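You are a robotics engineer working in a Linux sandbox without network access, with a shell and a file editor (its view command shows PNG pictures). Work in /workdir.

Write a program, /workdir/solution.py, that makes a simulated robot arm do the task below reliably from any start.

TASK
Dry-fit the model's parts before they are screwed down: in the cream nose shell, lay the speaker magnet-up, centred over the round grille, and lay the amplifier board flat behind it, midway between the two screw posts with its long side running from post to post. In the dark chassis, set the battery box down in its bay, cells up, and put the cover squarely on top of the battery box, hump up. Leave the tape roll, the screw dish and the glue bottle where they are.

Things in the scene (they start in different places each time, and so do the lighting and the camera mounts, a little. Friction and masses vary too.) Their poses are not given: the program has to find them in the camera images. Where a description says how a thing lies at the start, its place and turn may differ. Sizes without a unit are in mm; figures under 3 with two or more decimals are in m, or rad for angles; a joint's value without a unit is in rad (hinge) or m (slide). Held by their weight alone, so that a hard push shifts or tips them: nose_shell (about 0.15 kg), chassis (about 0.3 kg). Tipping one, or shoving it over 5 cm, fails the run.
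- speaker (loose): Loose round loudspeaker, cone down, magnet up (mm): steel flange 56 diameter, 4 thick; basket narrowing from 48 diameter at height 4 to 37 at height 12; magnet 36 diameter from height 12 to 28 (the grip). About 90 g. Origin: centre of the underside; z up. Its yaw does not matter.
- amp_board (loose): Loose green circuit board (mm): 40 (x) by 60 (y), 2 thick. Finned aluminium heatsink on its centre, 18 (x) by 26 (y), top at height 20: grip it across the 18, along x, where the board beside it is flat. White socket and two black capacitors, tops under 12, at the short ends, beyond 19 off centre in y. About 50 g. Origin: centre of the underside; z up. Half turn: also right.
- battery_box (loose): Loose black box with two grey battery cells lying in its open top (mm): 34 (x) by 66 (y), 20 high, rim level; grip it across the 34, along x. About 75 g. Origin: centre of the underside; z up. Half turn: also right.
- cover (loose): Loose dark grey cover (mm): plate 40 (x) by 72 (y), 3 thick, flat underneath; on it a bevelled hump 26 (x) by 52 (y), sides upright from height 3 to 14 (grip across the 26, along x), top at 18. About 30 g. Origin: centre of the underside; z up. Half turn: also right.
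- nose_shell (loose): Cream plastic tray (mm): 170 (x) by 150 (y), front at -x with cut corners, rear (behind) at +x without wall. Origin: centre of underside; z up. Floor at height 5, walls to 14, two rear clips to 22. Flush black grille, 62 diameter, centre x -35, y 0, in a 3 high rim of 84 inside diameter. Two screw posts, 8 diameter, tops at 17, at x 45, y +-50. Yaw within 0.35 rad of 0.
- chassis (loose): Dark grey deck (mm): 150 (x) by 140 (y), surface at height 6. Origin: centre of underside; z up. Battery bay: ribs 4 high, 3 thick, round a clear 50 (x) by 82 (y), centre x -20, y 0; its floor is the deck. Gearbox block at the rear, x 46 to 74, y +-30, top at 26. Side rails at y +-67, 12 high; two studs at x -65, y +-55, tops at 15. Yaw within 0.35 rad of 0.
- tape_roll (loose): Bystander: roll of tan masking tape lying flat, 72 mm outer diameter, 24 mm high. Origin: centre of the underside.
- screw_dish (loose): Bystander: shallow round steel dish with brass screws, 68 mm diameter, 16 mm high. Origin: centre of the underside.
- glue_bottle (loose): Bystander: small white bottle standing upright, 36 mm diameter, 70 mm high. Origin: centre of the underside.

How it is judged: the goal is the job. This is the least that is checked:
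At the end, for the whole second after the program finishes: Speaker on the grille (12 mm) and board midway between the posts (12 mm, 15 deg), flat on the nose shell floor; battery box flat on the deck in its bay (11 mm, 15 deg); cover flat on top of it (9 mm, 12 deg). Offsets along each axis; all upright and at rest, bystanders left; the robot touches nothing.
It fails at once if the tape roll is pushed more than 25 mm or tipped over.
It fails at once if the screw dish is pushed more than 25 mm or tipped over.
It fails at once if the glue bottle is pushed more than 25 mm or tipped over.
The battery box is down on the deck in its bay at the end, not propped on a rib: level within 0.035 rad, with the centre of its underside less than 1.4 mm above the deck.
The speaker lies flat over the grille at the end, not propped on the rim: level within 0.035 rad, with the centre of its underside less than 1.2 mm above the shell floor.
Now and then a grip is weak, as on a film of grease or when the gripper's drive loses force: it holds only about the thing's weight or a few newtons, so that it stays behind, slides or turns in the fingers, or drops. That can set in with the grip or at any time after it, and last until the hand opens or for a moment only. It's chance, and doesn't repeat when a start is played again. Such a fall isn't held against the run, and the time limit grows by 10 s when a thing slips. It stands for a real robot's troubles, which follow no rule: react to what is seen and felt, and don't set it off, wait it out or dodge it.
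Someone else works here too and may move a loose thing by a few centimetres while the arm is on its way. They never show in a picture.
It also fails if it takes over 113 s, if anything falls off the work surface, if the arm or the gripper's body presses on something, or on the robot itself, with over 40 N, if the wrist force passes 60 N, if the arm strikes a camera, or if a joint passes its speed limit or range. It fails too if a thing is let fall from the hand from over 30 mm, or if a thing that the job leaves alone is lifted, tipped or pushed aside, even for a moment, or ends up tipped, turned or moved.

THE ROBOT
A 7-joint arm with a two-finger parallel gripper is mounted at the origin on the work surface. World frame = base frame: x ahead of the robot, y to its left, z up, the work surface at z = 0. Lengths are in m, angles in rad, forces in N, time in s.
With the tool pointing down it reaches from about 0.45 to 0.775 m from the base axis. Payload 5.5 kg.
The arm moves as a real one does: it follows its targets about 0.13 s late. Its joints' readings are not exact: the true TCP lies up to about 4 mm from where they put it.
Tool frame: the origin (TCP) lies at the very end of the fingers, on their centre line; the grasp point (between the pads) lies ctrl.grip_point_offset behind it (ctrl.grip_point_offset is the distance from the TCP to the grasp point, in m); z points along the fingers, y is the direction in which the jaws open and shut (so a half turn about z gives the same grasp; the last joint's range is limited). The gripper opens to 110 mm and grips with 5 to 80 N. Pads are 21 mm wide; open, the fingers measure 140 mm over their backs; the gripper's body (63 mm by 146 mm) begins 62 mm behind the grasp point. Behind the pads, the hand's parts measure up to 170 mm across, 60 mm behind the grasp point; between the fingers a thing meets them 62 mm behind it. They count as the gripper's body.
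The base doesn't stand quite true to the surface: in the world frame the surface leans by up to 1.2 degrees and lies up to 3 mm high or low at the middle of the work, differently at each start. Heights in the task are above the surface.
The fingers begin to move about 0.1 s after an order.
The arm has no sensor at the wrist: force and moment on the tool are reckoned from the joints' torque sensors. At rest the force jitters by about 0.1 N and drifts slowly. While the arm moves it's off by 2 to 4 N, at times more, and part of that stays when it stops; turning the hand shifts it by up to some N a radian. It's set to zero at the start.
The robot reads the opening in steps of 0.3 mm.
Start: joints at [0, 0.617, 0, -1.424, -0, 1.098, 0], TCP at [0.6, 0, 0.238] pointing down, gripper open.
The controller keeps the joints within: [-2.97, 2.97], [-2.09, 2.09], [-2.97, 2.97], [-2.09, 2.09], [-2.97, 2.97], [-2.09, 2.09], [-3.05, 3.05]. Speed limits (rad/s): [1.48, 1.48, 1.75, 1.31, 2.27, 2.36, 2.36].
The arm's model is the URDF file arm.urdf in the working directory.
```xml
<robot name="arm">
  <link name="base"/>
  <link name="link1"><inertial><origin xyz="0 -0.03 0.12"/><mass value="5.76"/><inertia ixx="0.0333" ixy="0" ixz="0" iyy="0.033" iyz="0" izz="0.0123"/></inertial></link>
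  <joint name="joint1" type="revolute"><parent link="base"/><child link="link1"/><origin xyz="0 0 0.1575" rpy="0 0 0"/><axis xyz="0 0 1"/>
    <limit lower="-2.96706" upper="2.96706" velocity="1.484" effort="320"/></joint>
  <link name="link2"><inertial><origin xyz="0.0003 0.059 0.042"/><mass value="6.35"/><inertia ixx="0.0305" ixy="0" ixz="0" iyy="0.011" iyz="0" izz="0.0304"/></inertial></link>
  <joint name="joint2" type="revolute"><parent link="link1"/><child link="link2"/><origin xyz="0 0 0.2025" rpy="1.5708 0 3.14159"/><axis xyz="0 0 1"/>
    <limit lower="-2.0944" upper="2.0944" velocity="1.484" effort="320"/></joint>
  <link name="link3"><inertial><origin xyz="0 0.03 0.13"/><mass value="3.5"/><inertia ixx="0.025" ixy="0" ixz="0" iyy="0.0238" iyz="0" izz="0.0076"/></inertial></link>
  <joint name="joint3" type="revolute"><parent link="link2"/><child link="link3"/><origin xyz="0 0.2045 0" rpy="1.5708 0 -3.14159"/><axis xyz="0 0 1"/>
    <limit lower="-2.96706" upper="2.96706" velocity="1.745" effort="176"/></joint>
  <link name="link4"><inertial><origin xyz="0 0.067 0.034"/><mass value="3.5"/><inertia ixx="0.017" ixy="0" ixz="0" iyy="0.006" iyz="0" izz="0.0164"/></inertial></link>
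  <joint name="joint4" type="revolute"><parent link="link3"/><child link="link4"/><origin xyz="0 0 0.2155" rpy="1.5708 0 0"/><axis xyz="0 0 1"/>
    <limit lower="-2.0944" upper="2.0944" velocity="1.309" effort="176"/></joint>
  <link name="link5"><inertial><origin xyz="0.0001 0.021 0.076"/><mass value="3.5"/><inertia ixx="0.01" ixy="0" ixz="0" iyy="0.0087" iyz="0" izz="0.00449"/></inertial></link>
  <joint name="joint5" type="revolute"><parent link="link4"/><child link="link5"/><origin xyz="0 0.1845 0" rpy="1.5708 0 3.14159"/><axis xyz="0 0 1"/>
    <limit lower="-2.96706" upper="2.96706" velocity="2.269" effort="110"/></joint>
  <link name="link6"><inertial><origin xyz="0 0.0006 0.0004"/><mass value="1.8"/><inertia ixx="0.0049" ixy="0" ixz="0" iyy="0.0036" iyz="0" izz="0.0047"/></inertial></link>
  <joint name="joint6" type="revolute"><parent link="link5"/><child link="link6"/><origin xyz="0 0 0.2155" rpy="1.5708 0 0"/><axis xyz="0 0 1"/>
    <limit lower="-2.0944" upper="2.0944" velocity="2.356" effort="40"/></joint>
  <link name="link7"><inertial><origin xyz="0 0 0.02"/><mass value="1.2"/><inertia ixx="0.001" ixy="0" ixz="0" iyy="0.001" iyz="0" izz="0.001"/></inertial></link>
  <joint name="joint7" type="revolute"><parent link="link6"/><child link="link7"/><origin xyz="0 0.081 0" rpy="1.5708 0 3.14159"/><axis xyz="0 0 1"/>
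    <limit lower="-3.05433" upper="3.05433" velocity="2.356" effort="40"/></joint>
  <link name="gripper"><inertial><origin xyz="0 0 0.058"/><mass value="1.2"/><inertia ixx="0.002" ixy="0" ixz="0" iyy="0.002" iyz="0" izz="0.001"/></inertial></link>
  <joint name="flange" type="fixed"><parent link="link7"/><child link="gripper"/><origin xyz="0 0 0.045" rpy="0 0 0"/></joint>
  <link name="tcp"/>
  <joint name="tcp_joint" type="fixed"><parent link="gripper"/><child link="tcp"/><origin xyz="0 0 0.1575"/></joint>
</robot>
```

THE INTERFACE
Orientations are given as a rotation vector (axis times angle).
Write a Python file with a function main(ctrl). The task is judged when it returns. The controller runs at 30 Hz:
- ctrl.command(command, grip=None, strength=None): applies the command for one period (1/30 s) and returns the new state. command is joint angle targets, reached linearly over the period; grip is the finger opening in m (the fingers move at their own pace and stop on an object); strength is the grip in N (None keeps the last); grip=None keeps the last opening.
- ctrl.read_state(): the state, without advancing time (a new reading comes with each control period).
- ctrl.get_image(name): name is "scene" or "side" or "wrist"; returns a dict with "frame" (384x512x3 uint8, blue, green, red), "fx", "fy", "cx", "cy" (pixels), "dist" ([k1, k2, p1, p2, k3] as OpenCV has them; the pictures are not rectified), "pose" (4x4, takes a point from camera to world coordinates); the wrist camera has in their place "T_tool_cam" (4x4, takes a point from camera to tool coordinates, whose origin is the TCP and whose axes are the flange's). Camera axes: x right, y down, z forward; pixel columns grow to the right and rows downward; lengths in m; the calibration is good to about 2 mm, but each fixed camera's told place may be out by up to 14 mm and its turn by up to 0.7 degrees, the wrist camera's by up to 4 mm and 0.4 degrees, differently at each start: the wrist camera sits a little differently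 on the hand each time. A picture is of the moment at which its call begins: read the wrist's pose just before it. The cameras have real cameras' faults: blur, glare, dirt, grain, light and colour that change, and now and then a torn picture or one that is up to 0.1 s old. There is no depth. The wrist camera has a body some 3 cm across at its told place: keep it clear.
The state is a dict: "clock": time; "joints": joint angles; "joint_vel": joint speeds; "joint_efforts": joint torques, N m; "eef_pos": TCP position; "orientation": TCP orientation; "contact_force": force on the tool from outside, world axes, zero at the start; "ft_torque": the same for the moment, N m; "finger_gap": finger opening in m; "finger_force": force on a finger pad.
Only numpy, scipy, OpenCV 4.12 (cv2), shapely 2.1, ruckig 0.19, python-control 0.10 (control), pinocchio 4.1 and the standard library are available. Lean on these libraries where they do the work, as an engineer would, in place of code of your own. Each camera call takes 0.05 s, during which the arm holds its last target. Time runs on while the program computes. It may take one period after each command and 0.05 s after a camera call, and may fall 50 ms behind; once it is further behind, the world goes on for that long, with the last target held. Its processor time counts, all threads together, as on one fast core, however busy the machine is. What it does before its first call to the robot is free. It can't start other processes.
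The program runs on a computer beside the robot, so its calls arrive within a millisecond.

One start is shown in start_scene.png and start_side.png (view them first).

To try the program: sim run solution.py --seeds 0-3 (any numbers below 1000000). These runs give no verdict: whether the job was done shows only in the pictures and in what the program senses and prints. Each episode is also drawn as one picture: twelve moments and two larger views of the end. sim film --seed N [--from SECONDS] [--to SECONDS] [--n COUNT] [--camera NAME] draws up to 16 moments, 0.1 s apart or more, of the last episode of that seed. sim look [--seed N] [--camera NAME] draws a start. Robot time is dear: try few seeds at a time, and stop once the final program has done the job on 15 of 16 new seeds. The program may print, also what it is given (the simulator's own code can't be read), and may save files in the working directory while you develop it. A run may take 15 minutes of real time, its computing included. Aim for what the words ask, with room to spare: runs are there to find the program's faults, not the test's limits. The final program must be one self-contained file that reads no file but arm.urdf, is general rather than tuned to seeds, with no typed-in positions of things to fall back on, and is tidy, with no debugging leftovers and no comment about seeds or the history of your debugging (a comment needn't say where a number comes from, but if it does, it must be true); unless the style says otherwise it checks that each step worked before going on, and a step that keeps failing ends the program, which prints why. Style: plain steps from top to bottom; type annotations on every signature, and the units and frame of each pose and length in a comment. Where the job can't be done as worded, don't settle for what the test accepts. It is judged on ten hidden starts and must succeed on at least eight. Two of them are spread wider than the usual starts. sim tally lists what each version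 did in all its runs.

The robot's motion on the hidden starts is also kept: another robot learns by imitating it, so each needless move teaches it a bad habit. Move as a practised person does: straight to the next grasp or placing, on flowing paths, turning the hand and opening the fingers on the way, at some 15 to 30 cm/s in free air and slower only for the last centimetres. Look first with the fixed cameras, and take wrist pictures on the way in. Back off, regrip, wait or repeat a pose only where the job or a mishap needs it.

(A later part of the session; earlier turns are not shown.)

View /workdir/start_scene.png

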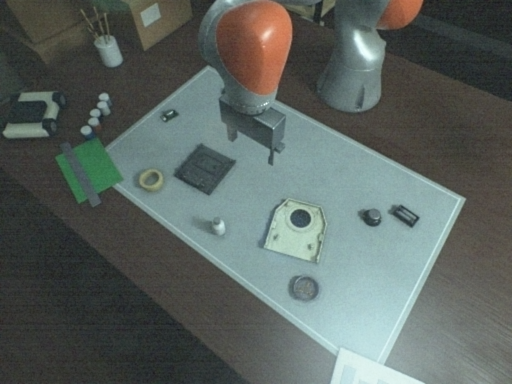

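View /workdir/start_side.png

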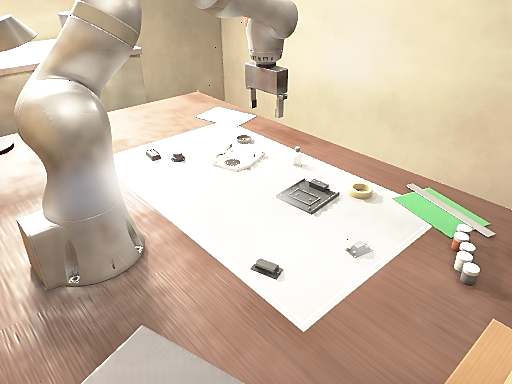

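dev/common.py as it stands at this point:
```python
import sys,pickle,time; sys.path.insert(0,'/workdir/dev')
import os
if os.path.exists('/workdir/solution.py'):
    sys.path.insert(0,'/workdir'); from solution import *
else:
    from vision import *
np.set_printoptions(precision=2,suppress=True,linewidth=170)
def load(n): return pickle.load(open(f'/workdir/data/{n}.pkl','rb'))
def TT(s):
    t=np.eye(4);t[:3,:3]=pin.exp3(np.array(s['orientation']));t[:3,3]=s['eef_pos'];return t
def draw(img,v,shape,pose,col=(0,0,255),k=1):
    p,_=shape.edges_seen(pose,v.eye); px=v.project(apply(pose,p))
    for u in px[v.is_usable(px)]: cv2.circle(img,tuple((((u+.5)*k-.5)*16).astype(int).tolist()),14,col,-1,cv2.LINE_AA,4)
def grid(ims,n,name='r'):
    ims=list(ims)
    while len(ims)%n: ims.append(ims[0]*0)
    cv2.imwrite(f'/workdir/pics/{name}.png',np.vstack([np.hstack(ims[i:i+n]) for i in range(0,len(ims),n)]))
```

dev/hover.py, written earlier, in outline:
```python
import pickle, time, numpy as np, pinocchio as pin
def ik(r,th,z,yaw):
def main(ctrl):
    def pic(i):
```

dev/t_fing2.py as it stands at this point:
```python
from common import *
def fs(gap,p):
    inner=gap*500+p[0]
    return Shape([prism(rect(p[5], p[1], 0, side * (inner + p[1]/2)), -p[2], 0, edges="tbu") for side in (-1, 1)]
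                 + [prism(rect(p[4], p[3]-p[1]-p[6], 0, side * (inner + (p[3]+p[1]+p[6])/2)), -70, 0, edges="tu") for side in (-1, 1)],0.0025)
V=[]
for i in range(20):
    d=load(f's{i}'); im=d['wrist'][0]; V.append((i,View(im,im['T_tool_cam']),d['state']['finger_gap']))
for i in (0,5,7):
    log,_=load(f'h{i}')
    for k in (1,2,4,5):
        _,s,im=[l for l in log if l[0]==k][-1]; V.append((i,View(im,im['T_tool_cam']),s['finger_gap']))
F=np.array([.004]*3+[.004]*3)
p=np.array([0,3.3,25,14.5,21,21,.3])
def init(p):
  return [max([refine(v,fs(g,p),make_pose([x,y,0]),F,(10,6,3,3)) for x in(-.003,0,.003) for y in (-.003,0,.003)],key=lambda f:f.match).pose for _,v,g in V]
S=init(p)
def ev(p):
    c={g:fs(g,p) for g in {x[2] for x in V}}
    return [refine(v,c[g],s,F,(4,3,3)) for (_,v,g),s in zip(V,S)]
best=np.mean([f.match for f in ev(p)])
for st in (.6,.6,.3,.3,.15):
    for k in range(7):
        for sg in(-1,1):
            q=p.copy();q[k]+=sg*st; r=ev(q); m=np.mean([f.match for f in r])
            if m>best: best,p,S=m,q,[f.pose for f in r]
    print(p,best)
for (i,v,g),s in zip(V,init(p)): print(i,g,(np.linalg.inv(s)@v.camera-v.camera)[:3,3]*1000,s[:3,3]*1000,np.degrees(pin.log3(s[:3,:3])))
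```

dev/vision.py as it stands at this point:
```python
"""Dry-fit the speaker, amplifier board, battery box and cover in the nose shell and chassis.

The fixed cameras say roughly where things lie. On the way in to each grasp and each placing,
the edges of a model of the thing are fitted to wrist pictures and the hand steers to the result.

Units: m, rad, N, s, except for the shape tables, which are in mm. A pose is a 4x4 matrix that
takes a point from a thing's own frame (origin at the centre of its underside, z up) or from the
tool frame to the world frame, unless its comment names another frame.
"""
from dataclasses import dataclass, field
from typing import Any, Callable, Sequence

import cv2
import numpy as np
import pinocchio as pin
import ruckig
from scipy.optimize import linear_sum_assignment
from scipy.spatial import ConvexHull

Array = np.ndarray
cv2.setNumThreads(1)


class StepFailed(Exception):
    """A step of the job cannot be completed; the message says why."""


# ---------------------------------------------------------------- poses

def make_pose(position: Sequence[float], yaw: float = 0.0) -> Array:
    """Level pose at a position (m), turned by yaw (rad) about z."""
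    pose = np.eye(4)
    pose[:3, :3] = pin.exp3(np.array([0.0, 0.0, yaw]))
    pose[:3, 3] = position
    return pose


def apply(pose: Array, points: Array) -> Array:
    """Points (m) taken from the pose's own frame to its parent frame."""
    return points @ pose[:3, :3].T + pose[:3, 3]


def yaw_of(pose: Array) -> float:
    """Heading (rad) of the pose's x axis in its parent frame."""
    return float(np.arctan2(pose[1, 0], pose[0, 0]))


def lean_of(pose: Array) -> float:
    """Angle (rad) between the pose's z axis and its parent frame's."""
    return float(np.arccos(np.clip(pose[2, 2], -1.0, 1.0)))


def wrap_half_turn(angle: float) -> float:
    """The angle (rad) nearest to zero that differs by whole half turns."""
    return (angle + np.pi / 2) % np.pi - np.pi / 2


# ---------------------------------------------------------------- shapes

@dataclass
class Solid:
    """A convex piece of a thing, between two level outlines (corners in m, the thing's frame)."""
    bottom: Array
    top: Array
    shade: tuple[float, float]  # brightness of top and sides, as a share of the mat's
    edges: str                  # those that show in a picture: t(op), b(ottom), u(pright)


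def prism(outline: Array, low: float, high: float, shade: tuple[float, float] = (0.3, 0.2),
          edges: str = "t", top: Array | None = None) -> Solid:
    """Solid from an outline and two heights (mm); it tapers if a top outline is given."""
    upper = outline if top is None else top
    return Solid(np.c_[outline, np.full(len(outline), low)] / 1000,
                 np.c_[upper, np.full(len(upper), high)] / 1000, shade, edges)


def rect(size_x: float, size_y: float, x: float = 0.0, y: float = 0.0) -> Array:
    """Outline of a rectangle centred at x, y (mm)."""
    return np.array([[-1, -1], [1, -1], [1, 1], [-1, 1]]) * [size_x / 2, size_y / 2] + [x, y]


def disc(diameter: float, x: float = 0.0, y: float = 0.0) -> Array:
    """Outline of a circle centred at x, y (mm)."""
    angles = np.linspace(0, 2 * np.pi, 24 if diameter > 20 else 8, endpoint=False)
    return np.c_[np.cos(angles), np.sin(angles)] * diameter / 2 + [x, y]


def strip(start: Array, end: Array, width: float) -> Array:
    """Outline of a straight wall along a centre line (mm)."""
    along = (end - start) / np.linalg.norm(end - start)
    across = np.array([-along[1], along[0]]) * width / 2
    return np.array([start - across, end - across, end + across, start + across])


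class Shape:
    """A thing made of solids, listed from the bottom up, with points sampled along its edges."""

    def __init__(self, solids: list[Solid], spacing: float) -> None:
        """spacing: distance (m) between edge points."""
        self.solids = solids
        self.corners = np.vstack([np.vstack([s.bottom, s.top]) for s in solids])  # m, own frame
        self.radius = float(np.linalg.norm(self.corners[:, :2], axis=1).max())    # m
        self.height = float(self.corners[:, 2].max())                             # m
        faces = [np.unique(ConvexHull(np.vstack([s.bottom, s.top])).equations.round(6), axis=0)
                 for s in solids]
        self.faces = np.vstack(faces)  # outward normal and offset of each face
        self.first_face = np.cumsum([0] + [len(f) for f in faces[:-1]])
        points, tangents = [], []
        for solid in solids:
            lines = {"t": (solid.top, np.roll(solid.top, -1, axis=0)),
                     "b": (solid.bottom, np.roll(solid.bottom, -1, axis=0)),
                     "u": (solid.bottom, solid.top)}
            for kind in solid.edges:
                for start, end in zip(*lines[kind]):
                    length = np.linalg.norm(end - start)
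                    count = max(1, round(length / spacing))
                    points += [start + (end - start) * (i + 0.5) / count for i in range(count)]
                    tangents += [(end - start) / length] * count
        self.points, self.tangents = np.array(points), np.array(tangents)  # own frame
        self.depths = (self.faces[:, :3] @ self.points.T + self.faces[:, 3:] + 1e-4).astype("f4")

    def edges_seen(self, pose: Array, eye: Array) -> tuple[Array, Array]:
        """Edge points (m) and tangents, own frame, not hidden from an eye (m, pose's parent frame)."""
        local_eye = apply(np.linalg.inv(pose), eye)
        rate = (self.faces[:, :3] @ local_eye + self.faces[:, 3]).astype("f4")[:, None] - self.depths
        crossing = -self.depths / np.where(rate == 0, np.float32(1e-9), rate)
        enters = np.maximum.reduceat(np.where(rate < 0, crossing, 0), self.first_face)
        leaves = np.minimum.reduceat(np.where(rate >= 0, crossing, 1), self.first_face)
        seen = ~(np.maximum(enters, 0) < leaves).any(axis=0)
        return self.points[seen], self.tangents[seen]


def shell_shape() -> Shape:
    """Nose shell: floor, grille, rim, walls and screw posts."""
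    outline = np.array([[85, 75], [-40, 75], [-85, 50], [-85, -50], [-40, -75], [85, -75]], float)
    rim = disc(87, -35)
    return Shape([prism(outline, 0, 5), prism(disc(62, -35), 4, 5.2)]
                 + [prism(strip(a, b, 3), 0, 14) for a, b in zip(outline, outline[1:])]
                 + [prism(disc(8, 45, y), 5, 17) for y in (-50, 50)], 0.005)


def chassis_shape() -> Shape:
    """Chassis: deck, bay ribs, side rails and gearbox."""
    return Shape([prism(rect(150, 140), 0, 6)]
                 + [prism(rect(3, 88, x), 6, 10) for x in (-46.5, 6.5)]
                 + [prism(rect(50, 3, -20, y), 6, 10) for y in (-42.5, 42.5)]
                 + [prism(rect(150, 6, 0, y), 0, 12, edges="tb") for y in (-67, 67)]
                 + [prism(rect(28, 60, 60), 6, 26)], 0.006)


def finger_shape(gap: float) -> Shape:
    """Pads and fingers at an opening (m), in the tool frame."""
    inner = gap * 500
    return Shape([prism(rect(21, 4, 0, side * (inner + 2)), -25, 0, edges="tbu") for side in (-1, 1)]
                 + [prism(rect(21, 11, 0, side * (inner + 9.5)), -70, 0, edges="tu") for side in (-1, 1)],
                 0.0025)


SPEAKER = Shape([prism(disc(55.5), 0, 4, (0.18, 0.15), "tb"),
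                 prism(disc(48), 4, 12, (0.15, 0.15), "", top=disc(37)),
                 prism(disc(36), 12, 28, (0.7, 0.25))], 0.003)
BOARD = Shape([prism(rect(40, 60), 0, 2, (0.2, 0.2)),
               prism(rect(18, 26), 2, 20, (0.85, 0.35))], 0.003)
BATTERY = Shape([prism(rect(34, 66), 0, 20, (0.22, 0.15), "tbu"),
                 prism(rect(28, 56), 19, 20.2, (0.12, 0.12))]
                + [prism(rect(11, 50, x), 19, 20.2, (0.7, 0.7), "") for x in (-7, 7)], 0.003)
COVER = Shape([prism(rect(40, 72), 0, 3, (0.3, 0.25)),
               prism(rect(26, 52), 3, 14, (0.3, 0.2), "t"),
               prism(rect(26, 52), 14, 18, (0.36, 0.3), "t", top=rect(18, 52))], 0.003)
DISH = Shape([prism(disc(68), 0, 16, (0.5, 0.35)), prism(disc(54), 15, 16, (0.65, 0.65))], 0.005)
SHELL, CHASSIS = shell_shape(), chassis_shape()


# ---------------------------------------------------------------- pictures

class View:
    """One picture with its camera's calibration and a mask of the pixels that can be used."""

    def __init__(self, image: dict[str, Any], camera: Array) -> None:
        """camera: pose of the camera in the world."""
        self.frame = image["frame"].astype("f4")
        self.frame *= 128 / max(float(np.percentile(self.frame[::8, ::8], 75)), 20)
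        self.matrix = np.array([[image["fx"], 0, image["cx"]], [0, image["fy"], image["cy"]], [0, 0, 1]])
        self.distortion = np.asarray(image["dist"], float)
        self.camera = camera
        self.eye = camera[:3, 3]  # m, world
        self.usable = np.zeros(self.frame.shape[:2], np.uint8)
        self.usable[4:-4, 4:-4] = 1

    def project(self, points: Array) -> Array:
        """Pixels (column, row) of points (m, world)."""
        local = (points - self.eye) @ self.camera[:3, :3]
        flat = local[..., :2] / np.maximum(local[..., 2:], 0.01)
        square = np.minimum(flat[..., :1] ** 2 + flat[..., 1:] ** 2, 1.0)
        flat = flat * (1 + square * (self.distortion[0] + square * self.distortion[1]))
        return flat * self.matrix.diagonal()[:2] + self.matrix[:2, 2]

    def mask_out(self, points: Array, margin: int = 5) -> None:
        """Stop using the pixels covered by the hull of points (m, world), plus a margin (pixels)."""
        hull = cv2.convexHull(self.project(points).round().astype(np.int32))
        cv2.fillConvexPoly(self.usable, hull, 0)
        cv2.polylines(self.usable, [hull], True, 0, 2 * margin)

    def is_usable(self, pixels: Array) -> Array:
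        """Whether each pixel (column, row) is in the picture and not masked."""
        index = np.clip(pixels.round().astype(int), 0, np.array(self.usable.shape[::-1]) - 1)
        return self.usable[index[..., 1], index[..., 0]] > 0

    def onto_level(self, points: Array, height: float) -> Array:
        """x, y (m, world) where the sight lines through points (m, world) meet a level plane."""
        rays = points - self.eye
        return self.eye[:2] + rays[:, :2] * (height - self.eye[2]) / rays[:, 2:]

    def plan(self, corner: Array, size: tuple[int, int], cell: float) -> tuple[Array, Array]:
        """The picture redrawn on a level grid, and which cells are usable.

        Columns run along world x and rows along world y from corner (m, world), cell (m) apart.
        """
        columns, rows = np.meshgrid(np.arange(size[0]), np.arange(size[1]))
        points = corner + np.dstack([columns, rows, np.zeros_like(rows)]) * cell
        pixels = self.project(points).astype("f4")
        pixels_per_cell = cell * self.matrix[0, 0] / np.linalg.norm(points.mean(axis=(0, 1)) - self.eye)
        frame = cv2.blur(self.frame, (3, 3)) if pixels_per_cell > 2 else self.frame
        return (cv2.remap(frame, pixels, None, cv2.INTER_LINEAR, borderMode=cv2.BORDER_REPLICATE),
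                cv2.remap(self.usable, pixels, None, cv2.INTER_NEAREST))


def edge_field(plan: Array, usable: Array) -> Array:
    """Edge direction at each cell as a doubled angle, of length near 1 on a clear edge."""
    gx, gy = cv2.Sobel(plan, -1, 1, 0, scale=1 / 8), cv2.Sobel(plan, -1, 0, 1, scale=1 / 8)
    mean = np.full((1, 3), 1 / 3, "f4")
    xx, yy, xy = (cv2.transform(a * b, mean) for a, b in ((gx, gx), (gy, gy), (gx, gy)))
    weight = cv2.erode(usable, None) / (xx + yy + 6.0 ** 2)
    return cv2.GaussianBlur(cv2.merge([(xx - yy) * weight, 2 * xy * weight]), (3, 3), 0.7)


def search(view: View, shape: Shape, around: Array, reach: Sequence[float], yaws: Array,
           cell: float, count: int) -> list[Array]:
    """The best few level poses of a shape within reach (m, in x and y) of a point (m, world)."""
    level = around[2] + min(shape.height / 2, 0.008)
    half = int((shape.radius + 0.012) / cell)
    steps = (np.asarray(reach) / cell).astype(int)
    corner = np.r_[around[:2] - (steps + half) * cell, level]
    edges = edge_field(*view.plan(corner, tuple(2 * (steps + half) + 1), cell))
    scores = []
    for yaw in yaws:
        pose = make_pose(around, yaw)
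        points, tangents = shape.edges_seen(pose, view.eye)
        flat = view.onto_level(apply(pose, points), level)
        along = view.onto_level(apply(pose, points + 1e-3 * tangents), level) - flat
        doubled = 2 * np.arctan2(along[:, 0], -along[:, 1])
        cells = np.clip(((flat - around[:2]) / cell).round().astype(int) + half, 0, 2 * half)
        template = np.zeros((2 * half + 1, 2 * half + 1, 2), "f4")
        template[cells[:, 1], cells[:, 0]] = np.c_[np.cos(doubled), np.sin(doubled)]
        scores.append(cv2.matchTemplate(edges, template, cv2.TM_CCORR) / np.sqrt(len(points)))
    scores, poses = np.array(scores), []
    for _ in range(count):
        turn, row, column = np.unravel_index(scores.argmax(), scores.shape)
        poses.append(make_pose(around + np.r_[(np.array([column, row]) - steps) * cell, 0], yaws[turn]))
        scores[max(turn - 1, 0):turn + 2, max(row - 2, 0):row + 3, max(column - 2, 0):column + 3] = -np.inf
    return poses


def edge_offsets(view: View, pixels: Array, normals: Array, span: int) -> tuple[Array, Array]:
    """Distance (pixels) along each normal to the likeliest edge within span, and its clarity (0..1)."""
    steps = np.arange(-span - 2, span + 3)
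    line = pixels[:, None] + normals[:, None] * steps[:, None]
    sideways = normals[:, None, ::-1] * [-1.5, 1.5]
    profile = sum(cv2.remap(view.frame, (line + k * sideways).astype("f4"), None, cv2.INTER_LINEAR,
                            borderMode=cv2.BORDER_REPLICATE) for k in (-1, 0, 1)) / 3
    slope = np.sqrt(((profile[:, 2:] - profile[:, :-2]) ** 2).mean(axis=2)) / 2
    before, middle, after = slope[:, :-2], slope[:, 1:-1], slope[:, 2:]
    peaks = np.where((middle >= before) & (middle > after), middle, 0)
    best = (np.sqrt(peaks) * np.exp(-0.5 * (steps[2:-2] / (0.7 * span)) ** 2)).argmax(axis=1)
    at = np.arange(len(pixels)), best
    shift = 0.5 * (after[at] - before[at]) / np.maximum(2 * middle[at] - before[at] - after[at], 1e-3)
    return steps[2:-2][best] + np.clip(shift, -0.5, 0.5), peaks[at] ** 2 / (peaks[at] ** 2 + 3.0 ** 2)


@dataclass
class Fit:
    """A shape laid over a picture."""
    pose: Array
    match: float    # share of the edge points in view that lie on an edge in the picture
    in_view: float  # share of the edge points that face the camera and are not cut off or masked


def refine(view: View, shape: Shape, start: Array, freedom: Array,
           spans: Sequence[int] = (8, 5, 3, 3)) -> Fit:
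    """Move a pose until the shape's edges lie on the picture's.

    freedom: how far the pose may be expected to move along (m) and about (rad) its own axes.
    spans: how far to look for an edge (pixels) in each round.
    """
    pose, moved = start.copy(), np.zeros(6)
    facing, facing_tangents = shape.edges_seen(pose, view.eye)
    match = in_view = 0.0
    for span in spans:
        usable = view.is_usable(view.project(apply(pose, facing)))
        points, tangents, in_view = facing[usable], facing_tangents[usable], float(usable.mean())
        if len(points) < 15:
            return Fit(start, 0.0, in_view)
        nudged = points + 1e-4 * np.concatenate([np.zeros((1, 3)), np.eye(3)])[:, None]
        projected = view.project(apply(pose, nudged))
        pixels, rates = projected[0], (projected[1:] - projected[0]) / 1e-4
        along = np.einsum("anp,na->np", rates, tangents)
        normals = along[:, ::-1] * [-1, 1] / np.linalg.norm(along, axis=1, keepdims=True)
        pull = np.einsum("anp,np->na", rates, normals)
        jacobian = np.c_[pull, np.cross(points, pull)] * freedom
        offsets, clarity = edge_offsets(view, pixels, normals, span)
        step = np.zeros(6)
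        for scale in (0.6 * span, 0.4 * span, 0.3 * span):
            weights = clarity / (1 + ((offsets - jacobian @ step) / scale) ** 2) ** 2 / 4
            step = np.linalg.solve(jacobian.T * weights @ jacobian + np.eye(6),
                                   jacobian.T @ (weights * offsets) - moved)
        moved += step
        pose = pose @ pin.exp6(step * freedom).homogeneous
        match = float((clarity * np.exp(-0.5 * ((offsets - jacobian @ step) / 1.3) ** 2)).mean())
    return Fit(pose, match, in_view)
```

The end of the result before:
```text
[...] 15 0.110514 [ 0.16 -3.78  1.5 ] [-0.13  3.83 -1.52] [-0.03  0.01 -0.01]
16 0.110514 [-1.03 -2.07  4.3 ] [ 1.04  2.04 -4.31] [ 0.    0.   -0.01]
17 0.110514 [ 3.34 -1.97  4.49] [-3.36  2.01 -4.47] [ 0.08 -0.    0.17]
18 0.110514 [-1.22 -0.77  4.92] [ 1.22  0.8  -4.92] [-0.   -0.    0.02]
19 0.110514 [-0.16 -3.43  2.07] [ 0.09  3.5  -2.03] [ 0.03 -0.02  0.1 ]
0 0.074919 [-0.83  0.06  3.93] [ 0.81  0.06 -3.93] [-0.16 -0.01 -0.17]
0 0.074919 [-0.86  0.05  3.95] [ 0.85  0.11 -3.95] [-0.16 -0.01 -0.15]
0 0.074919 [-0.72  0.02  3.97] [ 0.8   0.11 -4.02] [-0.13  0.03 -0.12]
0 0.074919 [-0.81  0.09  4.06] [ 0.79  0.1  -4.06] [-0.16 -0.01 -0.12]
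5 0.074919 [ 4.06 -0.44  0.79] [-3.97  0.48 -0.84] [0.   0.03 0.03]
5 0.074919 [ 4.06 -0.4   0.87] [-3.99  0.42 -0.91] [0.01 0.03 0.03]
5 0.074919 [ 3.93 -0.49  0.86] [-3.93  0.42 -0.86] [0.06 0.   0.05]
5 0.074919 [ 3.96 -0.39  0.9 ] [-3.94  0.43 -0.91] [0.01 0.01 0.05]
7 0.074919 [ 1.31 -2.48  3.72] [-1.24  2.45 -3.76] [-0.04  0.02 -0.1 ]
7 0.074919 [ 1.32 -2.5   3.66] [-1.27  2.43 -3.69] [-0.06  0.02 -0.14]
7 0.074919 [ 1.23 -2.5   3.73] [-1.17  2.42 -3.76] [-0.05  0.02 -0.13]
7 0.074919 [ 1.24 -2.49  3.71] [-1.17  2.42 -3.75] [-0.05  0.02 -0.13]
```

```bash
cd /workdir; sed -i 's/^p=np.array.*/p=np.array([0,3.,26,15,21,21,0])/; s/for k in range(7)/for k in range(1,7)/; s/(.6,.6,.3,.3,.15)/(.5,.25,.25)/; s/F=np.array.*/F=np.array([.004]*3+[.001,.001,.007])/' dev/t_fing2.py; python3 dev/t_fing2.py | cut -c1-200
```

```text
[ 0.   3.  26.5 14.5 21.  20.5  0. ] 0.8342465623544391
[ 0.    3.   26.5  14.5  21.   20.75  0.  ] 0.8365713892315207
[ 0.    3.   26.5  14.75 20.75 20.75  0.  ] 0.8397648292845457
0 0.110514 [-2.36 -0.67  1.47] [ 2.38  0.25 -1.47] [-0.01 -0.   -0.29]
1 0.110514 [-1.66 -4.53  0.97] [ 1.69  4.2  -0.97] [-0.    0.   -0.23]
2 0.110514 [-3.26 -0.7  -0.31] [3.25 0.88 0.31] [ 0.   -0.    0.12]
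3 0.110514 [ 0.06 -1.61  1.79] [-0.04  1.39 -1.79] [-0.    0.   -0.16]
4 0.110514 [ 0.35 -1.88 -2.97] [-0.32  1.45  2.97] [-0.    0.   -0.31]
5 0.110514 [ 2.48 -0.44 -1.59] [-2.49  0.5   1.59] [-0.   -0.    0.04]
6 0.110514 [-0.18 -0.43  3.16] [ 0.19  0.22 -3.16] [-0.01  0.   -0.15]
7 0.110514 [-0.36 -2.87  1.06] [ 0.39  2.53 -1.06] [-0.    0.   -0.24]
8 0.110514 [-1.2  -2.55  0.93] [ 1.18  2.79 -0.93] [0.   0.   0.17]
9 0.110514 [-0.18  0.06  1.24] [ 0.18 -0.19 -1.24] [-0.   -0.   -0.09]
10 0.110514 [-2.66 -4.36 -1.68] [2.7  4.03 1.68] [-0.01 -0.   -0.23]
11 0.110514 [-3.5  -0.15 -1.03] [3.5  0.24 1.03] [0.01 0.   0.07]
12 0.110514 [ 1.25 -1.83  2.66] [-1.25  1.8  -2.67] [-0.    0.   -0.02]
13 0.110514 [-0.23  0.66  1.9 ] [ 0.22 -0.61 -1.89] [ 0.   -0.    0.04]
14 0.110514 [-1.86 -0.74  0.99] [ 1.87  0.55 -0.99] [-0.01 -0.   -0.14]
15 0.110514 [-1.   -3.98 -0.36] [1.   3.95 0.36] [-0.    0.   -0.02]
16 0.110514 [-2.2  -2.1   2.46] [ 2.2   2.11 -2.46] [0.   0.   0.01]
17 0.110514 [ 2.23 -1.69  2.59] [-2.25  2.05 -2.59] [ 0.   -0.    0.26]
18 0.110514 [-2.37 -0.77  3.06] [ 2.37  0.86 -3.06] [-0.   -0.    0.06]
19 0.110514 [-1.27 -3.35  0.13] [ 1.25  3.58 -0.12] [ 0.   -0.    0.16]
0 0.074919 [-2.39 -0.59  1.35] [ 2.41  0.13 -1.35] [-0.01 -0.   -0.33]
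0 0.074919 [-2.43 -0.57  1.35] [ 2.45  0.18 -1.35] [-0.01 -0.   -0.29]
0 0.074919 [-2.37 -0.53  1.43] [ 2.39  0.19 -1.43] [-0.01  0.   -0.24]
0 0.074919 [-2.37 -0.5   1.47] [ 2.39  0.17 -1.47] [-0.01 -0.   -0.24]
5 0.074919 [ 2.48 -0.5  -1.8 ] [-2.48  0.56  1.8 ] [0.   0.   0.05]
5 0.074919 [ 2.49 -0.43 -1.72] [-2.49  0.5   1.72] [0.   0.   0.05]
5 0.074919 [ 2.41 -0.39 -1.79] [-2.41  0.51  1.79] [ 0.01 -0.    0.09]
5 0.074919 [ 2.43 -0.38 -1.71] [-2.44  0.5   1.72] [ 0.   -0.    0.09]
7 0.074919 [-0.21 -2.9   1.17] [ 0.24  2.57 -1.17] [-0.    0.   -0.23]
7 0.074919 [-0.25 -2.91  1.1 ] [ 0.28  2.56 -1.1 ] [-0.    0.   -0.24]
7 0.074919 [-0.35 -2.87  1.14] [ 0.38  2.55 -1.15] [-0.    0.   -0.23]
7 0.074919 [-0.35 -2.87  1.14] [ 0.38  2.55 -1.14] [-0.    0.   -0.23]
```

```bash
cd /workdir; python3 - <<'E'
s=open('dev/vision.py').read()
s=s.replace('rect(21, 4, 0, side * (inner + 2)), -25','rect(21, 3, 0, side * (inner + 1.5)), -26.5').replace('rect(21, 11, 0, side * (inner + 9.5))','rect(21, 11.8, 0, side * (inner + 8.9))')
s+='''

def calibrate_wrist_camera(image: dict[str, Any], gap: float) -> Array:
    """Pose of the wrist camera in the tool frame, corrected by where it sees the open fingers (gap, m)."""
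    told = np.asarray(image["T_tool_cam"])
    view, fingers = View(image, told), finger_shape(gap)
    freedom = np.array([0.004, 0.004, 0.004, 0.001, 0.001, 0.007])
    fits = [refine(view, fingers, make_pose([x, y, z]), freedom, (8, 5, 3, 3))
            for x in (-0.003, 0, 0.003) for y in (-0.003, 0, 0.003) for z in (-0.002, 0.002)]
    best = max(fits, key=lambda fit: fit.match)
    return np.linalg.inv(best.pose) @ told
'''
open('dev/vision.py','w').write(s)
E
cat > dev/t_w.py <<'E'
from common import *
from hover import P
N={0:[SHELL,BATTERY,SPEAKER,CHASSIS,COVER,BOARD],7:[CHASSIS,COVER,BOARD,SHELL,SPEAKER,BATTERY],5:[SHELL,COVER,BATTERY,CHASSIS,SPEAKER,BOARD]}
nm={SHELL:'shell',BATTERY:'batt',SPEAKER:'spk',CHASSIS:'chas',COVER:'cover',BOARD:'board'}
F=np.array([.01,.01,.01,.012,.012,.2])
def loc(v,sh,c):
    yaws=np.arange(-.42,.43,.07) if sh.radius>.06 else [0] if sh is SPEAKER else np.arange(0,np.pi,np.pi/18)
    ps=search(v,sh,np.array([*c,0]),(.05,.05),yaws,.002,3)
    return max([refine(v,sh,p,F) for p in ps],key=lambda f:f.match)
ims=[]
for sd in (0,5,7):
    d=load(f's{sd}'); cam=calibrate_wrist_camera(d['wrist'][0],d['state']['finger_gap'])
    log,_=load(f'h{sd}')
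    for i in range(6):
        sh=N[sd][i]
        for _,s,im in [l for l in log if l[0]==i]:
            t=time.time(); T=TT(s); v=View(im,T@cam)
            for so in finger_shape(s['finger_gap']).solids: v.mask_out(apply(T,np.vstack([so.top,so.bottom])))
            t1=time.time(); f=loc(v,sh,P[sd][i][:2]); t2=time.time()
            oth={nm[o]:round(loc(v,o,P[sd][i][:2]).match,2) for o in (SPEAKER,BOARD,BATTERY,COVER) if o is not sh} if sh.radius<.06 else ''
            print(sd,nm[sh],'h%.3f'%T[2,3],f.pose[:3,3]*1000,np.degrees([yaw_of(f.pose),*f.pose[:2,2]]),'m%.2f v%.2f t%.0f+%.0f'%(f.match,f.in_view,(t1-t)*1e3,(t2-t1)*1e3),oth)
        g=im['frame'].copy(); draw(g,v,sh,f.pose); ims.append(g)
grid(ims[:12],3)
E
OMP_NUM_THREADS=1 OPENBLAS_NUM_THREADS=1 python3 dev/t_w.py
```

View /workdir/pics/r.png

```text
0 shell h0.130 [676.29  81.48   5.72] [-19.72  -0.04  -0.26] m0.72 v0.96 t5+56 
0 shell h0.129 [676.15  81.5    6.01] [-19.73  -0.08  -0.41] m0.73 v0.96 t4+70 
0 shell h0.115 [677.76  81.4    2.71] [-19.48  -0.63  -0.37] m0.47 v0.94 t5+68 
0 shell h0.085 [675.27  78.81   3.29] [-23.64   0.11  -0.09] m0.48 v0.85 t4+69 
0 shell h0.061 [675.25  76.58   1.36] [-24.31  -0.06  -0.15] m0.35 v0.73 t4+59 
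0 shell h0.055 [675.41  76.51   1.47] [-23.79  -0.08  -0.01] m0.41 v0.69 t4+69 
0 batt h0.130 [585.03 253.17   6.2 ] [140.12  -0.04   0.03] m0.57 v1.00 t4+44 {'spk': 0.37, 'board': 0.5, 'cover': 0.66}
0 batt h0.129 [585.45 253.38   7.31] [139.7   -0.07   0.03] m0.57 v1.00 t4+38 {'spk': 0.4, 'board': 0.49, 'cover': 0.58}
0 batt h0.115 [585.09 253.17   4.96] [140.13  -0.02   0.03] m0.52 v1.00 t4+38 {'spk': 0.37, 'board': 0.4, 'cover': 0.54}
0 batt h0.085 [584.4  252.77   2.4 ] [139.58  -0.05   0.03] m0.46 v1.00 t5+39 {'spk': 0.34, 'board': 0.38, 'cover': 0.63}
0 batt h0.061 [584.15 249.59   1.2 ] [137.79  -0.03  -0.16] m0.52 v1.00 t4+35 {'spk': 0.32, 'board': 0.49, 'cover': 0.59}
0 batt h0.055 [586.63 252.05   6.95] [136.62   0.1    0.21] m0.83 v1.00 t5+33 {'spk': 0.36, 'board': 0.62, 'cover': 0.67}
0 spk h0.130 [491.03 232.38   5.  ] [-2.25  0.4   0.07] m0.75 v1.00 t4+15 {'board': 0.36, 'batt': 0.35, 'cover': 0.32}
0 spk h0.129 [491.1  232.35   5.  ] [-2.44  0.4  -0.03] m0.75 v1.00 t5+20 {'board': 0.35, 'batt': 0.37, 'cover': 0.31}
0 spk h0.115 [491.05 232.16   3.79] [-1.32  0.17 -0.02] m0.70 v1.00 t5+14 {'board': 0.34, 'batt': 0.33, 'cover': 0.26}
0 spk h0.085 [491.08 232.01   5.  ] [-0.97  0.14 -0.1 ] m0.68 v1.00 t5+12 {'board': 0.3, 'batt': 0.28, 'cover': 0.23}
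0 spk h0.061 [491.26 231.82   6.45] [ 0.03  0.02 -0.23] m0.73 v1.00 t4+10 {'board': 0.3, 'batt': 0.25, 'cover': 0.25}
0 spk h0.055 [491.2  231.78   6.47] [-1.45 -0.06 -0.23] m0.77 v1.00 t6+16 {'board': 0.32, 'batt': 0.27, 'cover': 0.28}
0 chas h0.130 [ 576.08 -178.22    1.78] [ 9.02 -0.04 -0.38] m0.67 v0.97 t4+67 
0 chas h0.129 [ 576.68 -180.28    0.61] [8.71 0.3  0.32] m0.58 v0.98 t5+60 
0 chas h0.115 [ 576.38 -180.04   -0.46] [9.09 0.22 0.37] m0.56 v0.97 t4+50 
0 chas h0.085 [ 576.43 -180.12   -1.89] [8.79 0.15 0.44] m0.50 v0.94 t3+48 
0 chas h0.061 [ 576.05 -178.5     1.48] [ 8.95  0.54 -0.8 ] m0.61 v0.89 t4+56 
0 chas h0.055 [ 575.87 -178.8     2.51] [ 9.    0.11 -0.75] m0.71 v0.83 t7+63 
0 cover h0.130 [ 592.24 -328.53    0.71] [25.24 -0.08 -0.09] m0.72 v1.00 t4+34 {'spk': 0.31, 'board': 0.78, 'batt': 0.46}
0 cover h0.129 [ 592.3  -328.57    0.84] [25.28 -0.12 -0.15] m0.71 v1.00 t4+40 {'spk': 0.33, 'board': 0.77, 'batt': 0.47}
0 cover h0.115 [ 592.25 -328.67    0.38] [25.25 -0.12 -0.17] m0.66 v1.00 t4+42 {'spk': 0.3, 'board': 0.72, 'batt': 0.4}
0 cover h0.085 [ 592.09 -328.82    0.27] [25.25 -0.09 -0.09] m0.62 v1.00 t5+44 {'spk': 0.27, 'board': 0.7, 'batt': 0.36}
0 cover h0.061 [ 592.11 -328.97    1.12] [25.25 -0.03 -0.19] m0.68 v1.00 t4+36 {'spk': 0.3, 'board': 0.73, 'batt': 0.35}
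0 cover h0.055 [ 592.07 -328.96    1.31] [25.27 -0.09 -0.12] m0.71 v1.00 t5+41 {'spk': 0.33, 'board': 0.77, 'batt': 0.35}
0 board h0.130 [ 388.57 -233.99    1.52] [67.14 -0.07  0.06] m0.97 v1.00 t4+28 {'spk': 0.43, 'batt': 0.49, 'cover': 0.6}
0 board h0.129 [ 388.59 -234.03    1.65] [67.15 -0.05  0.09] m0.97 v1.00 t4+28 {'spk': 0.44, 'batt': 0.5, 'cover': 0.59}
0 board h0.115 [ 388.44 -233.99    0.61] [67.09 -0.01  0.09] m0.93 v1.00 t5+42 {'spk': 0.36, 'batt': 0.41, 'cover': 0.54}
0 board h0.085 [ 388.21 -234.03   -0.32] [67.07  0.24  0.2 ] m0.84 v1.00 t5+39 {'spk': 0.33, 'batt': 0.39, 'cover': 0.47}
0 board h0.061 [ 388.29 -234.47    1.46] [67.11  0.13  0.1 ] m0.89 v1.00 t5+36 {'spk': 0.28, 'batt': 0.34, 'cover': 0.48}
0 board h0.055 [ 388.36 -234.68    2.09] [67.16  0.03  0.1 ] m0.88 v1.00 t6+38 {'spk': 0.35, 'batt': 0.31, 'cover': 0.5}
5 shell h0.130 [473.2  -65.98  -0.18] [-8.72 -0.17 -0.73] m0.86 v0.95 t5+68 
5 shell h0.129 [473.17 -65.99  -0.2 ] [-8.74 -0.2  -0.64] m0.86 v0.94 t4+53 
5 shell h0.115 [473.02 -66.21   0.25] [-8.82 -0.31  0.12] m0.71 v0.88 t4+56 
5 shell h0.085 [472.97 -66.27   1.47] [-8.77 -0.15 -0.11] m0.56 v0.83 t4+56 
5 shell h0.061 [472.97 -66.24   0.12] [-8.8  -0.44 -0.15] m0.73 v0.81 t4+52 
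5 shell h0.055 [472.96 -66.15  -0.12] [-8.72 -0.26 -0.79] m0.86 v0.72 t4+56 
5 cover h0.130 [654.52 290.21   0.24] [84.01 -0.04  0.2 ] m0.53 v1.00 t4+38 {'spk': 0.31, 'board': 0.67, 'batt': 0.54}
5 cover h0.129 [654.97 290.12   0.02] [84.01 -0.04  0.18] m0.53 v1.00 t4+45 {'spk': 0.3, 'board': 0.67, 'batt': 0.53}
5 cover h0.115 [654.56 289.61  -1.98] [83.83 -0.04  0.08] m0.37 v1.00 t4+45 {'spk': 0.26, 'board': 0.53, 'batt': 0.48}
5 cover h0.085 [645.52 292.14   5.6 ] [84.12 -0.1  -0.12] m0.42 v1.00 t4+34 {'spk': 0.24, 'board': 0.43, 'batt': 0.3}
5 cover h0.061 [645.68 292.61   6.33] [83.96 -0.1   0.15] m0.52 v1.00 t4+36 {'spk': 0.25, 'board': 0.36, 'batt': 0.34}
5 cover h0.055 [645.73 292.61   6.43] [83.94 -0.02  0.23] m0.64 v1.00 t4+40 {'spk': 0.28, 'board': 0.61, 'batt': 0.39}
5 batt h0.130 [375.57 440.38  -9.41] [ 4.91 -0.07 -0.02] m0.82 v1.00 t4+35 {'spk': 0.44, 'board': 0.73, 'cover': 0.68}
5 batt h0.129 [375.54 440.35  -9.32] [ 4.93 -0.18 -0.03] m0.81 v1.00 t4+43 {'spk': 0.46, 'board': 0.72, 'cover': 0.7}
5 batt h0.115 [375.27 440.34  -9.89] [ 4.94 -0.15 -0.08] m0.71 v1.00 t5+48 {'spk': 0.36, 'board': 0.61, 'cover': 0.61}
5 batt h0.085 [376.5  440.14  -6.71] [7.81 0.15 0.04] m0.44 v1.00 t4+35 {'spk': 0.33, 'board': 0.61, 'cover': 0.55}
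5 batt h0.061 [375.41 440.33  -5.15] [ 5.05 -0.21 -0.14] m0.67 v1.00 t4+44 {'spk': 0.3, 'board': 0.59, 'cover': 0.47}
5 batt h0.055 [375.63 440.33  -3.78] [ 5.16  0.11 -0.  ] m0.76 v1.00 t4+39 {'spk': 0.38, 'board': 0.53, 'cover': 0.64}
5 chas h0.130 [551.37 174.99   1.49] [-18.19  -0.     0.08] m0.62 v0.97 t4+57 
5 chas h0.129 [551.53 174.93   1.85] [-18.19   0.04   0.11] m0.64 v0.97 t4+45 
5 chas h0.115 [550.35 170.64   3.59] [-18.53   0.01  -0.6 ] m0.55 v0.95 t3+46 
5 chas h0.085 [550.27 173.38   0.74] [-16.51   0.09  -0.11] m0.40 v0.91 t3+47 
5 chas h0.061 [550.66 173.29   1.34] [-16.76   0.13   0.2 ] m0.43 v0.83 t4+48 
5 chas h0.055 [550.51 173.39   1.16] [-16.48  -0.03   0.06] m0.45 v0.80 t4+52 
5 spk h0.130 [ 425.49 -244.23   -2.74] [ 0.89 -0.1   0.08] m0.73 v1.00 t5+11 {'board': 0.36, 'batt': 0.32, 'cover': 0.26}
5 spk h0.129 [ 425.59 -244.24   -2.75] [0.86 0.03 0.16] m0.73 v1.00 t4+13 {'board': 0.36, 'batt': 0.31, 'cover': 0.27}
5 spk h0.115 [ 425.4  -244.08   -2.89] [ 0.5  -0.08  0.34] m0.69 v1.00 t4+13 {'board': 0.35, 'batt': 0.27, 'cover': 0.21}
5 spk h0.085 [ 425.45 -244.51   -0.79] [-1.64 -0.16  0.13] m0.64 v1.00 t4+12 {'board': 0.33, 'batt': 0.24, 'cover': 0.2}
5 spk h0.061 [ 425.34 -244.15   -3.43] [ 0.96 -0.09 -0.05] m0.71 v1.00 t4+11 {'board': 0.33, 'batt': 0.23, 'cover': 0.18}
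5 spk h0.055 [ 425.32 -244.05   -4.09] [-0.08 -0.01 -0.16] m0.76 v1.00 t4+11 {'board': 0.39, 'batt': 0.31, 'cover': 0.28}
5 board h0.130 [ 308.72 -351.17   -4.89] [88.81  0.07 -0.05] m0.95 v1.00 t5+40 {'spk': 0.41, 'batt': 0.52, 'cover': 0.55}
5 board h0.129 [ 308.72 -351.14   -5.13] [88.84  0.06 -0.05] m0.95 v1.00 t4+34 {'spk': 0.41, 'batt': 0.51, 'cover': 0.54}
5 board h0.115 [ 308.69 -351.12   -5.72] [88.73  0.1   0.  ] m0.90 v1.00 t4+35 {'spk': 0.38, 'batt': 0.47, 'cover': 0.46}
5 board h0.085 [ 308.67 -351.4    -5.55] [88.09 -0.04 -0.02] m0.82 v1.00 t5+33 {'spk': 0.35, 'batt': 0.39, 'cover': 0.48}
5 board h0.061 [ 308.59 -351.61   -4.26] [88.76 -0.05 -0.06] m0.92 v1.00 t4+42 {'spk': 0.36, 'batt': 0.44, 'cover': 0.49}
5 board h0.055 [ 308.6  -351.73   -3.97] [88.83  0.02 -0.01] m0.94 v1.00 t4+34 {'spk': 0.37, 'batt': 0.37, 'cover': 0.51}
7 chas h0.130 [673.54 133.8    0.35] [12.16  0.19 -0.25] m0.51 v0.96 t4+67 
7 chas h0.129 [673.84 134.59   2.32] [11.77  0.15 -0.64] m0.48 v0.96 t4+61 
7 chas h0.115 [673.17 138.22   4.88] [12.68 -0.16  0.02] m0.55 v0.93 t4+50 
7 chas h0.085 [674.04 133.93   3.81] [12.83 -0.26  0.35] m0.45 v0.90 t4+60 
7 chas h0.061 [674.16 133.07  -3.2 ] [12.85 -0.22  0.28] m0.47 v0.77 t4+70 
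7 chas h0.055 [674.19 133.05  -2.53] [12.85 -0.28  0.52] m0.48 v0.76 t5+54 
7 cover h0.130 [574.55 253.48   6.09] [87.54  0.09  0.04] m0.74 v1.00 t5+47 {'spk': 0.32, 'board': 0.62, 'batt': 0.62}
7 cover h0.129 [574.58 253.52   6.09] [87.46  0.07 -0.01] m0.72 v1.00 t5+44 {'spk': 0.31, 'board': 0.6, 'batt': 0.6}
7 cover h0.115 [574.48 253.31   6.5 ] [87.62  0.11  0.05] m0.66 v1.00 t3+32 {'spk': 0.22, 'board': 0.57, 'batt': 0.53}
7 cover h0.085 [574.37 252.99   6.49] [87.49  0.08 -0.25] m0.51 v1.00 t4+34 {'spk': 0.19, 'board': 0.48, 'batt': 0.37}
7 cover h0.061 [574.44 254.2    8.16] [87.47  0.04 -0.01] m0.62 v0.96 t5+48 {'spk': 0.21, 'board': 0.56, 'batt': 0.41}
7 cover h0.055 [574.33 254.13   7.38] [87.5   0.   -0.09] m0.74 v0.96 t5+43 {'spk': 0.25, 'board': 0.67, 'batt': 0.52}
7 board h0.130 [355.43 435.89   8.06] [88.59 -0.1  -0.11] m0.86 v1.00 t4+36 {'spk': 0.44, 'batt': 0.52, 'cover': 0.56}
7 board h0.129 [355.45 435.98   8.14] [88.61 -0.12 -0.1 ] m0.87 v1.00 t4+41 {'spk': 0.43, 'batt': 0.51, 'cover': 0.52}
7 board h0.115 [355.06 434.94   5.26] [88.58 -0.05  0.15] m0.87 v1.00 t4+41 {'spk': 0.4, 'batt': 0.49, 'cover': 0.48}
7 board h0.085 [355.48 432.89  -0.31] [88.54 -0.22  0.22] m0.70 v1.00 t4+35 {'spk': 0.39, 'batt': 0.4, 'cover': 0.42}
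7 board h0.061 [355.19 435.96   7.18] [88.52 -0.2  -0.04] m0.87 v0.99 t3+29 {'spk': 0.38, 'batt': 0.37, 'cover': 0.45}
7 board h0.055 [354.95 435.57   5.62] [88.75 -0.2  -0.17] m0.74 v0.99 t4+34 {'spk': 0.36, 'batt': 0.46, 'cover': 0.48}
7 shell h0.130 [575.   -81.64   2.56] [-11.01  -0.59  -0.83] m0.85 v0.91 t4+60 
7 shell h0.129 [575.05 -81.65   2.54] [-11.01  -0.62  -0.86] m0.84 v0.90 t4+60 
7 shell h0.115 [575.02 -81.82   1.99] [-11.12  -0.5   -0.51] m0.74 v0.87 t4+64 
7 shell h0.085 [574.94 -82.16   0.68] [-11.29   0.07   0.42] m0.59 v0.79 t4+66 
7 shell h0.061 [575.13 -82.1    2.44] [-11.08  -0.63  -0.79] m0.79 v0.65 t4+64 
7 shell h0.055 [575.21 -82.14   2.33] [-11.07  -0.36  -0.76] m0.83 v0.61 t5+64 
7 spk h0.130 [ 395.53 -236.95   -2.6 ] [1.47 0.11 0.07] m0.68 v1.00 t4+12 {'board': 0.34, 'batt': 0.28, 'cover': 0.29}
7 spk h0.129 [ 395.59 -237.     -2.7 ] [1.13 0.19 0.04] m0.69 v1.00 t4+12 {'board': 0.32, 'batt': 0.31, 'cover': 0.29}
7 spk h0.115 [ 395.57 -237.1    -4.22] [-0.55  0.32 -0.26] m0.73 v1.00 t4+11 {'board': 0.3, 'batt': 0.25, 'cover': 0.26}
7 spk h0.085 [ 395.6  -237.1    -0.55] [-0.81 -0.3   0.32] m0.61 v1.00 t4+11 {'board': 0.29, 'batt': 0.22, 'cover': 0.25}
7 spk h0.061 [ 395.6  -237.2    -2.54] [ 0.72 -0.14 -0.08] m0.72 v1.00 t4+12 {'board': 0.32, 'batt': 0.21, 'cover': 0.21}
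7 spk h0.055 [ 395.57 -237.17   -3.06] [ 1.68 -0.11 -0.14] m0.77 v1.00 t3+9 {'board': 0.28, 'batt': 0.22, 'cover': 0.28}
7 batt h0.130 [ 452.73 -373.16   -3.07] [153.49   0.08  -0.07] m0.74 v1.00 t4+37 {'spk': 0.42, 'board': 0.46, 'cover': 0.54}
7 batt h0.129 [ 452.78 -373.16   -3.35] [153.64   0.03  -0.06] m0.72 v1.00 t4+38 {'spk': 0.41, 'board': 0.48, 'cover': 0.53}
7 batt h0.115 [ 452.6  -373.05   -3.97] [153.15   0.04  -0.02] m0.57 v1.00 t4+37 {'spk': 0.34, 'board': 0.49, 'cover': 0.43}
7 batt h0.085 [ 452.51 -373.08   -2.87] [151.46   0.     0.08] m0.45 v1.00 t5+42 {'spk': 0.32, 'board': 0.48, 'cover': 0.39}
7 batt h0.061 [ 453.06 -373.34   -3.48] [154.07   0.09  -0.1 ] m0.71 v1.00 t3+32 {'spk': 0.31, 'board': 0.52, 'cover': 0.41}
7 batt h0.055 [ 453.06 -373.31   -3.28] [154.09   0.2   -0.21] m0.78 v1.00 t3+33 {'spk': 0.34, 'board': 0.58, 'cover': 0.46}
```

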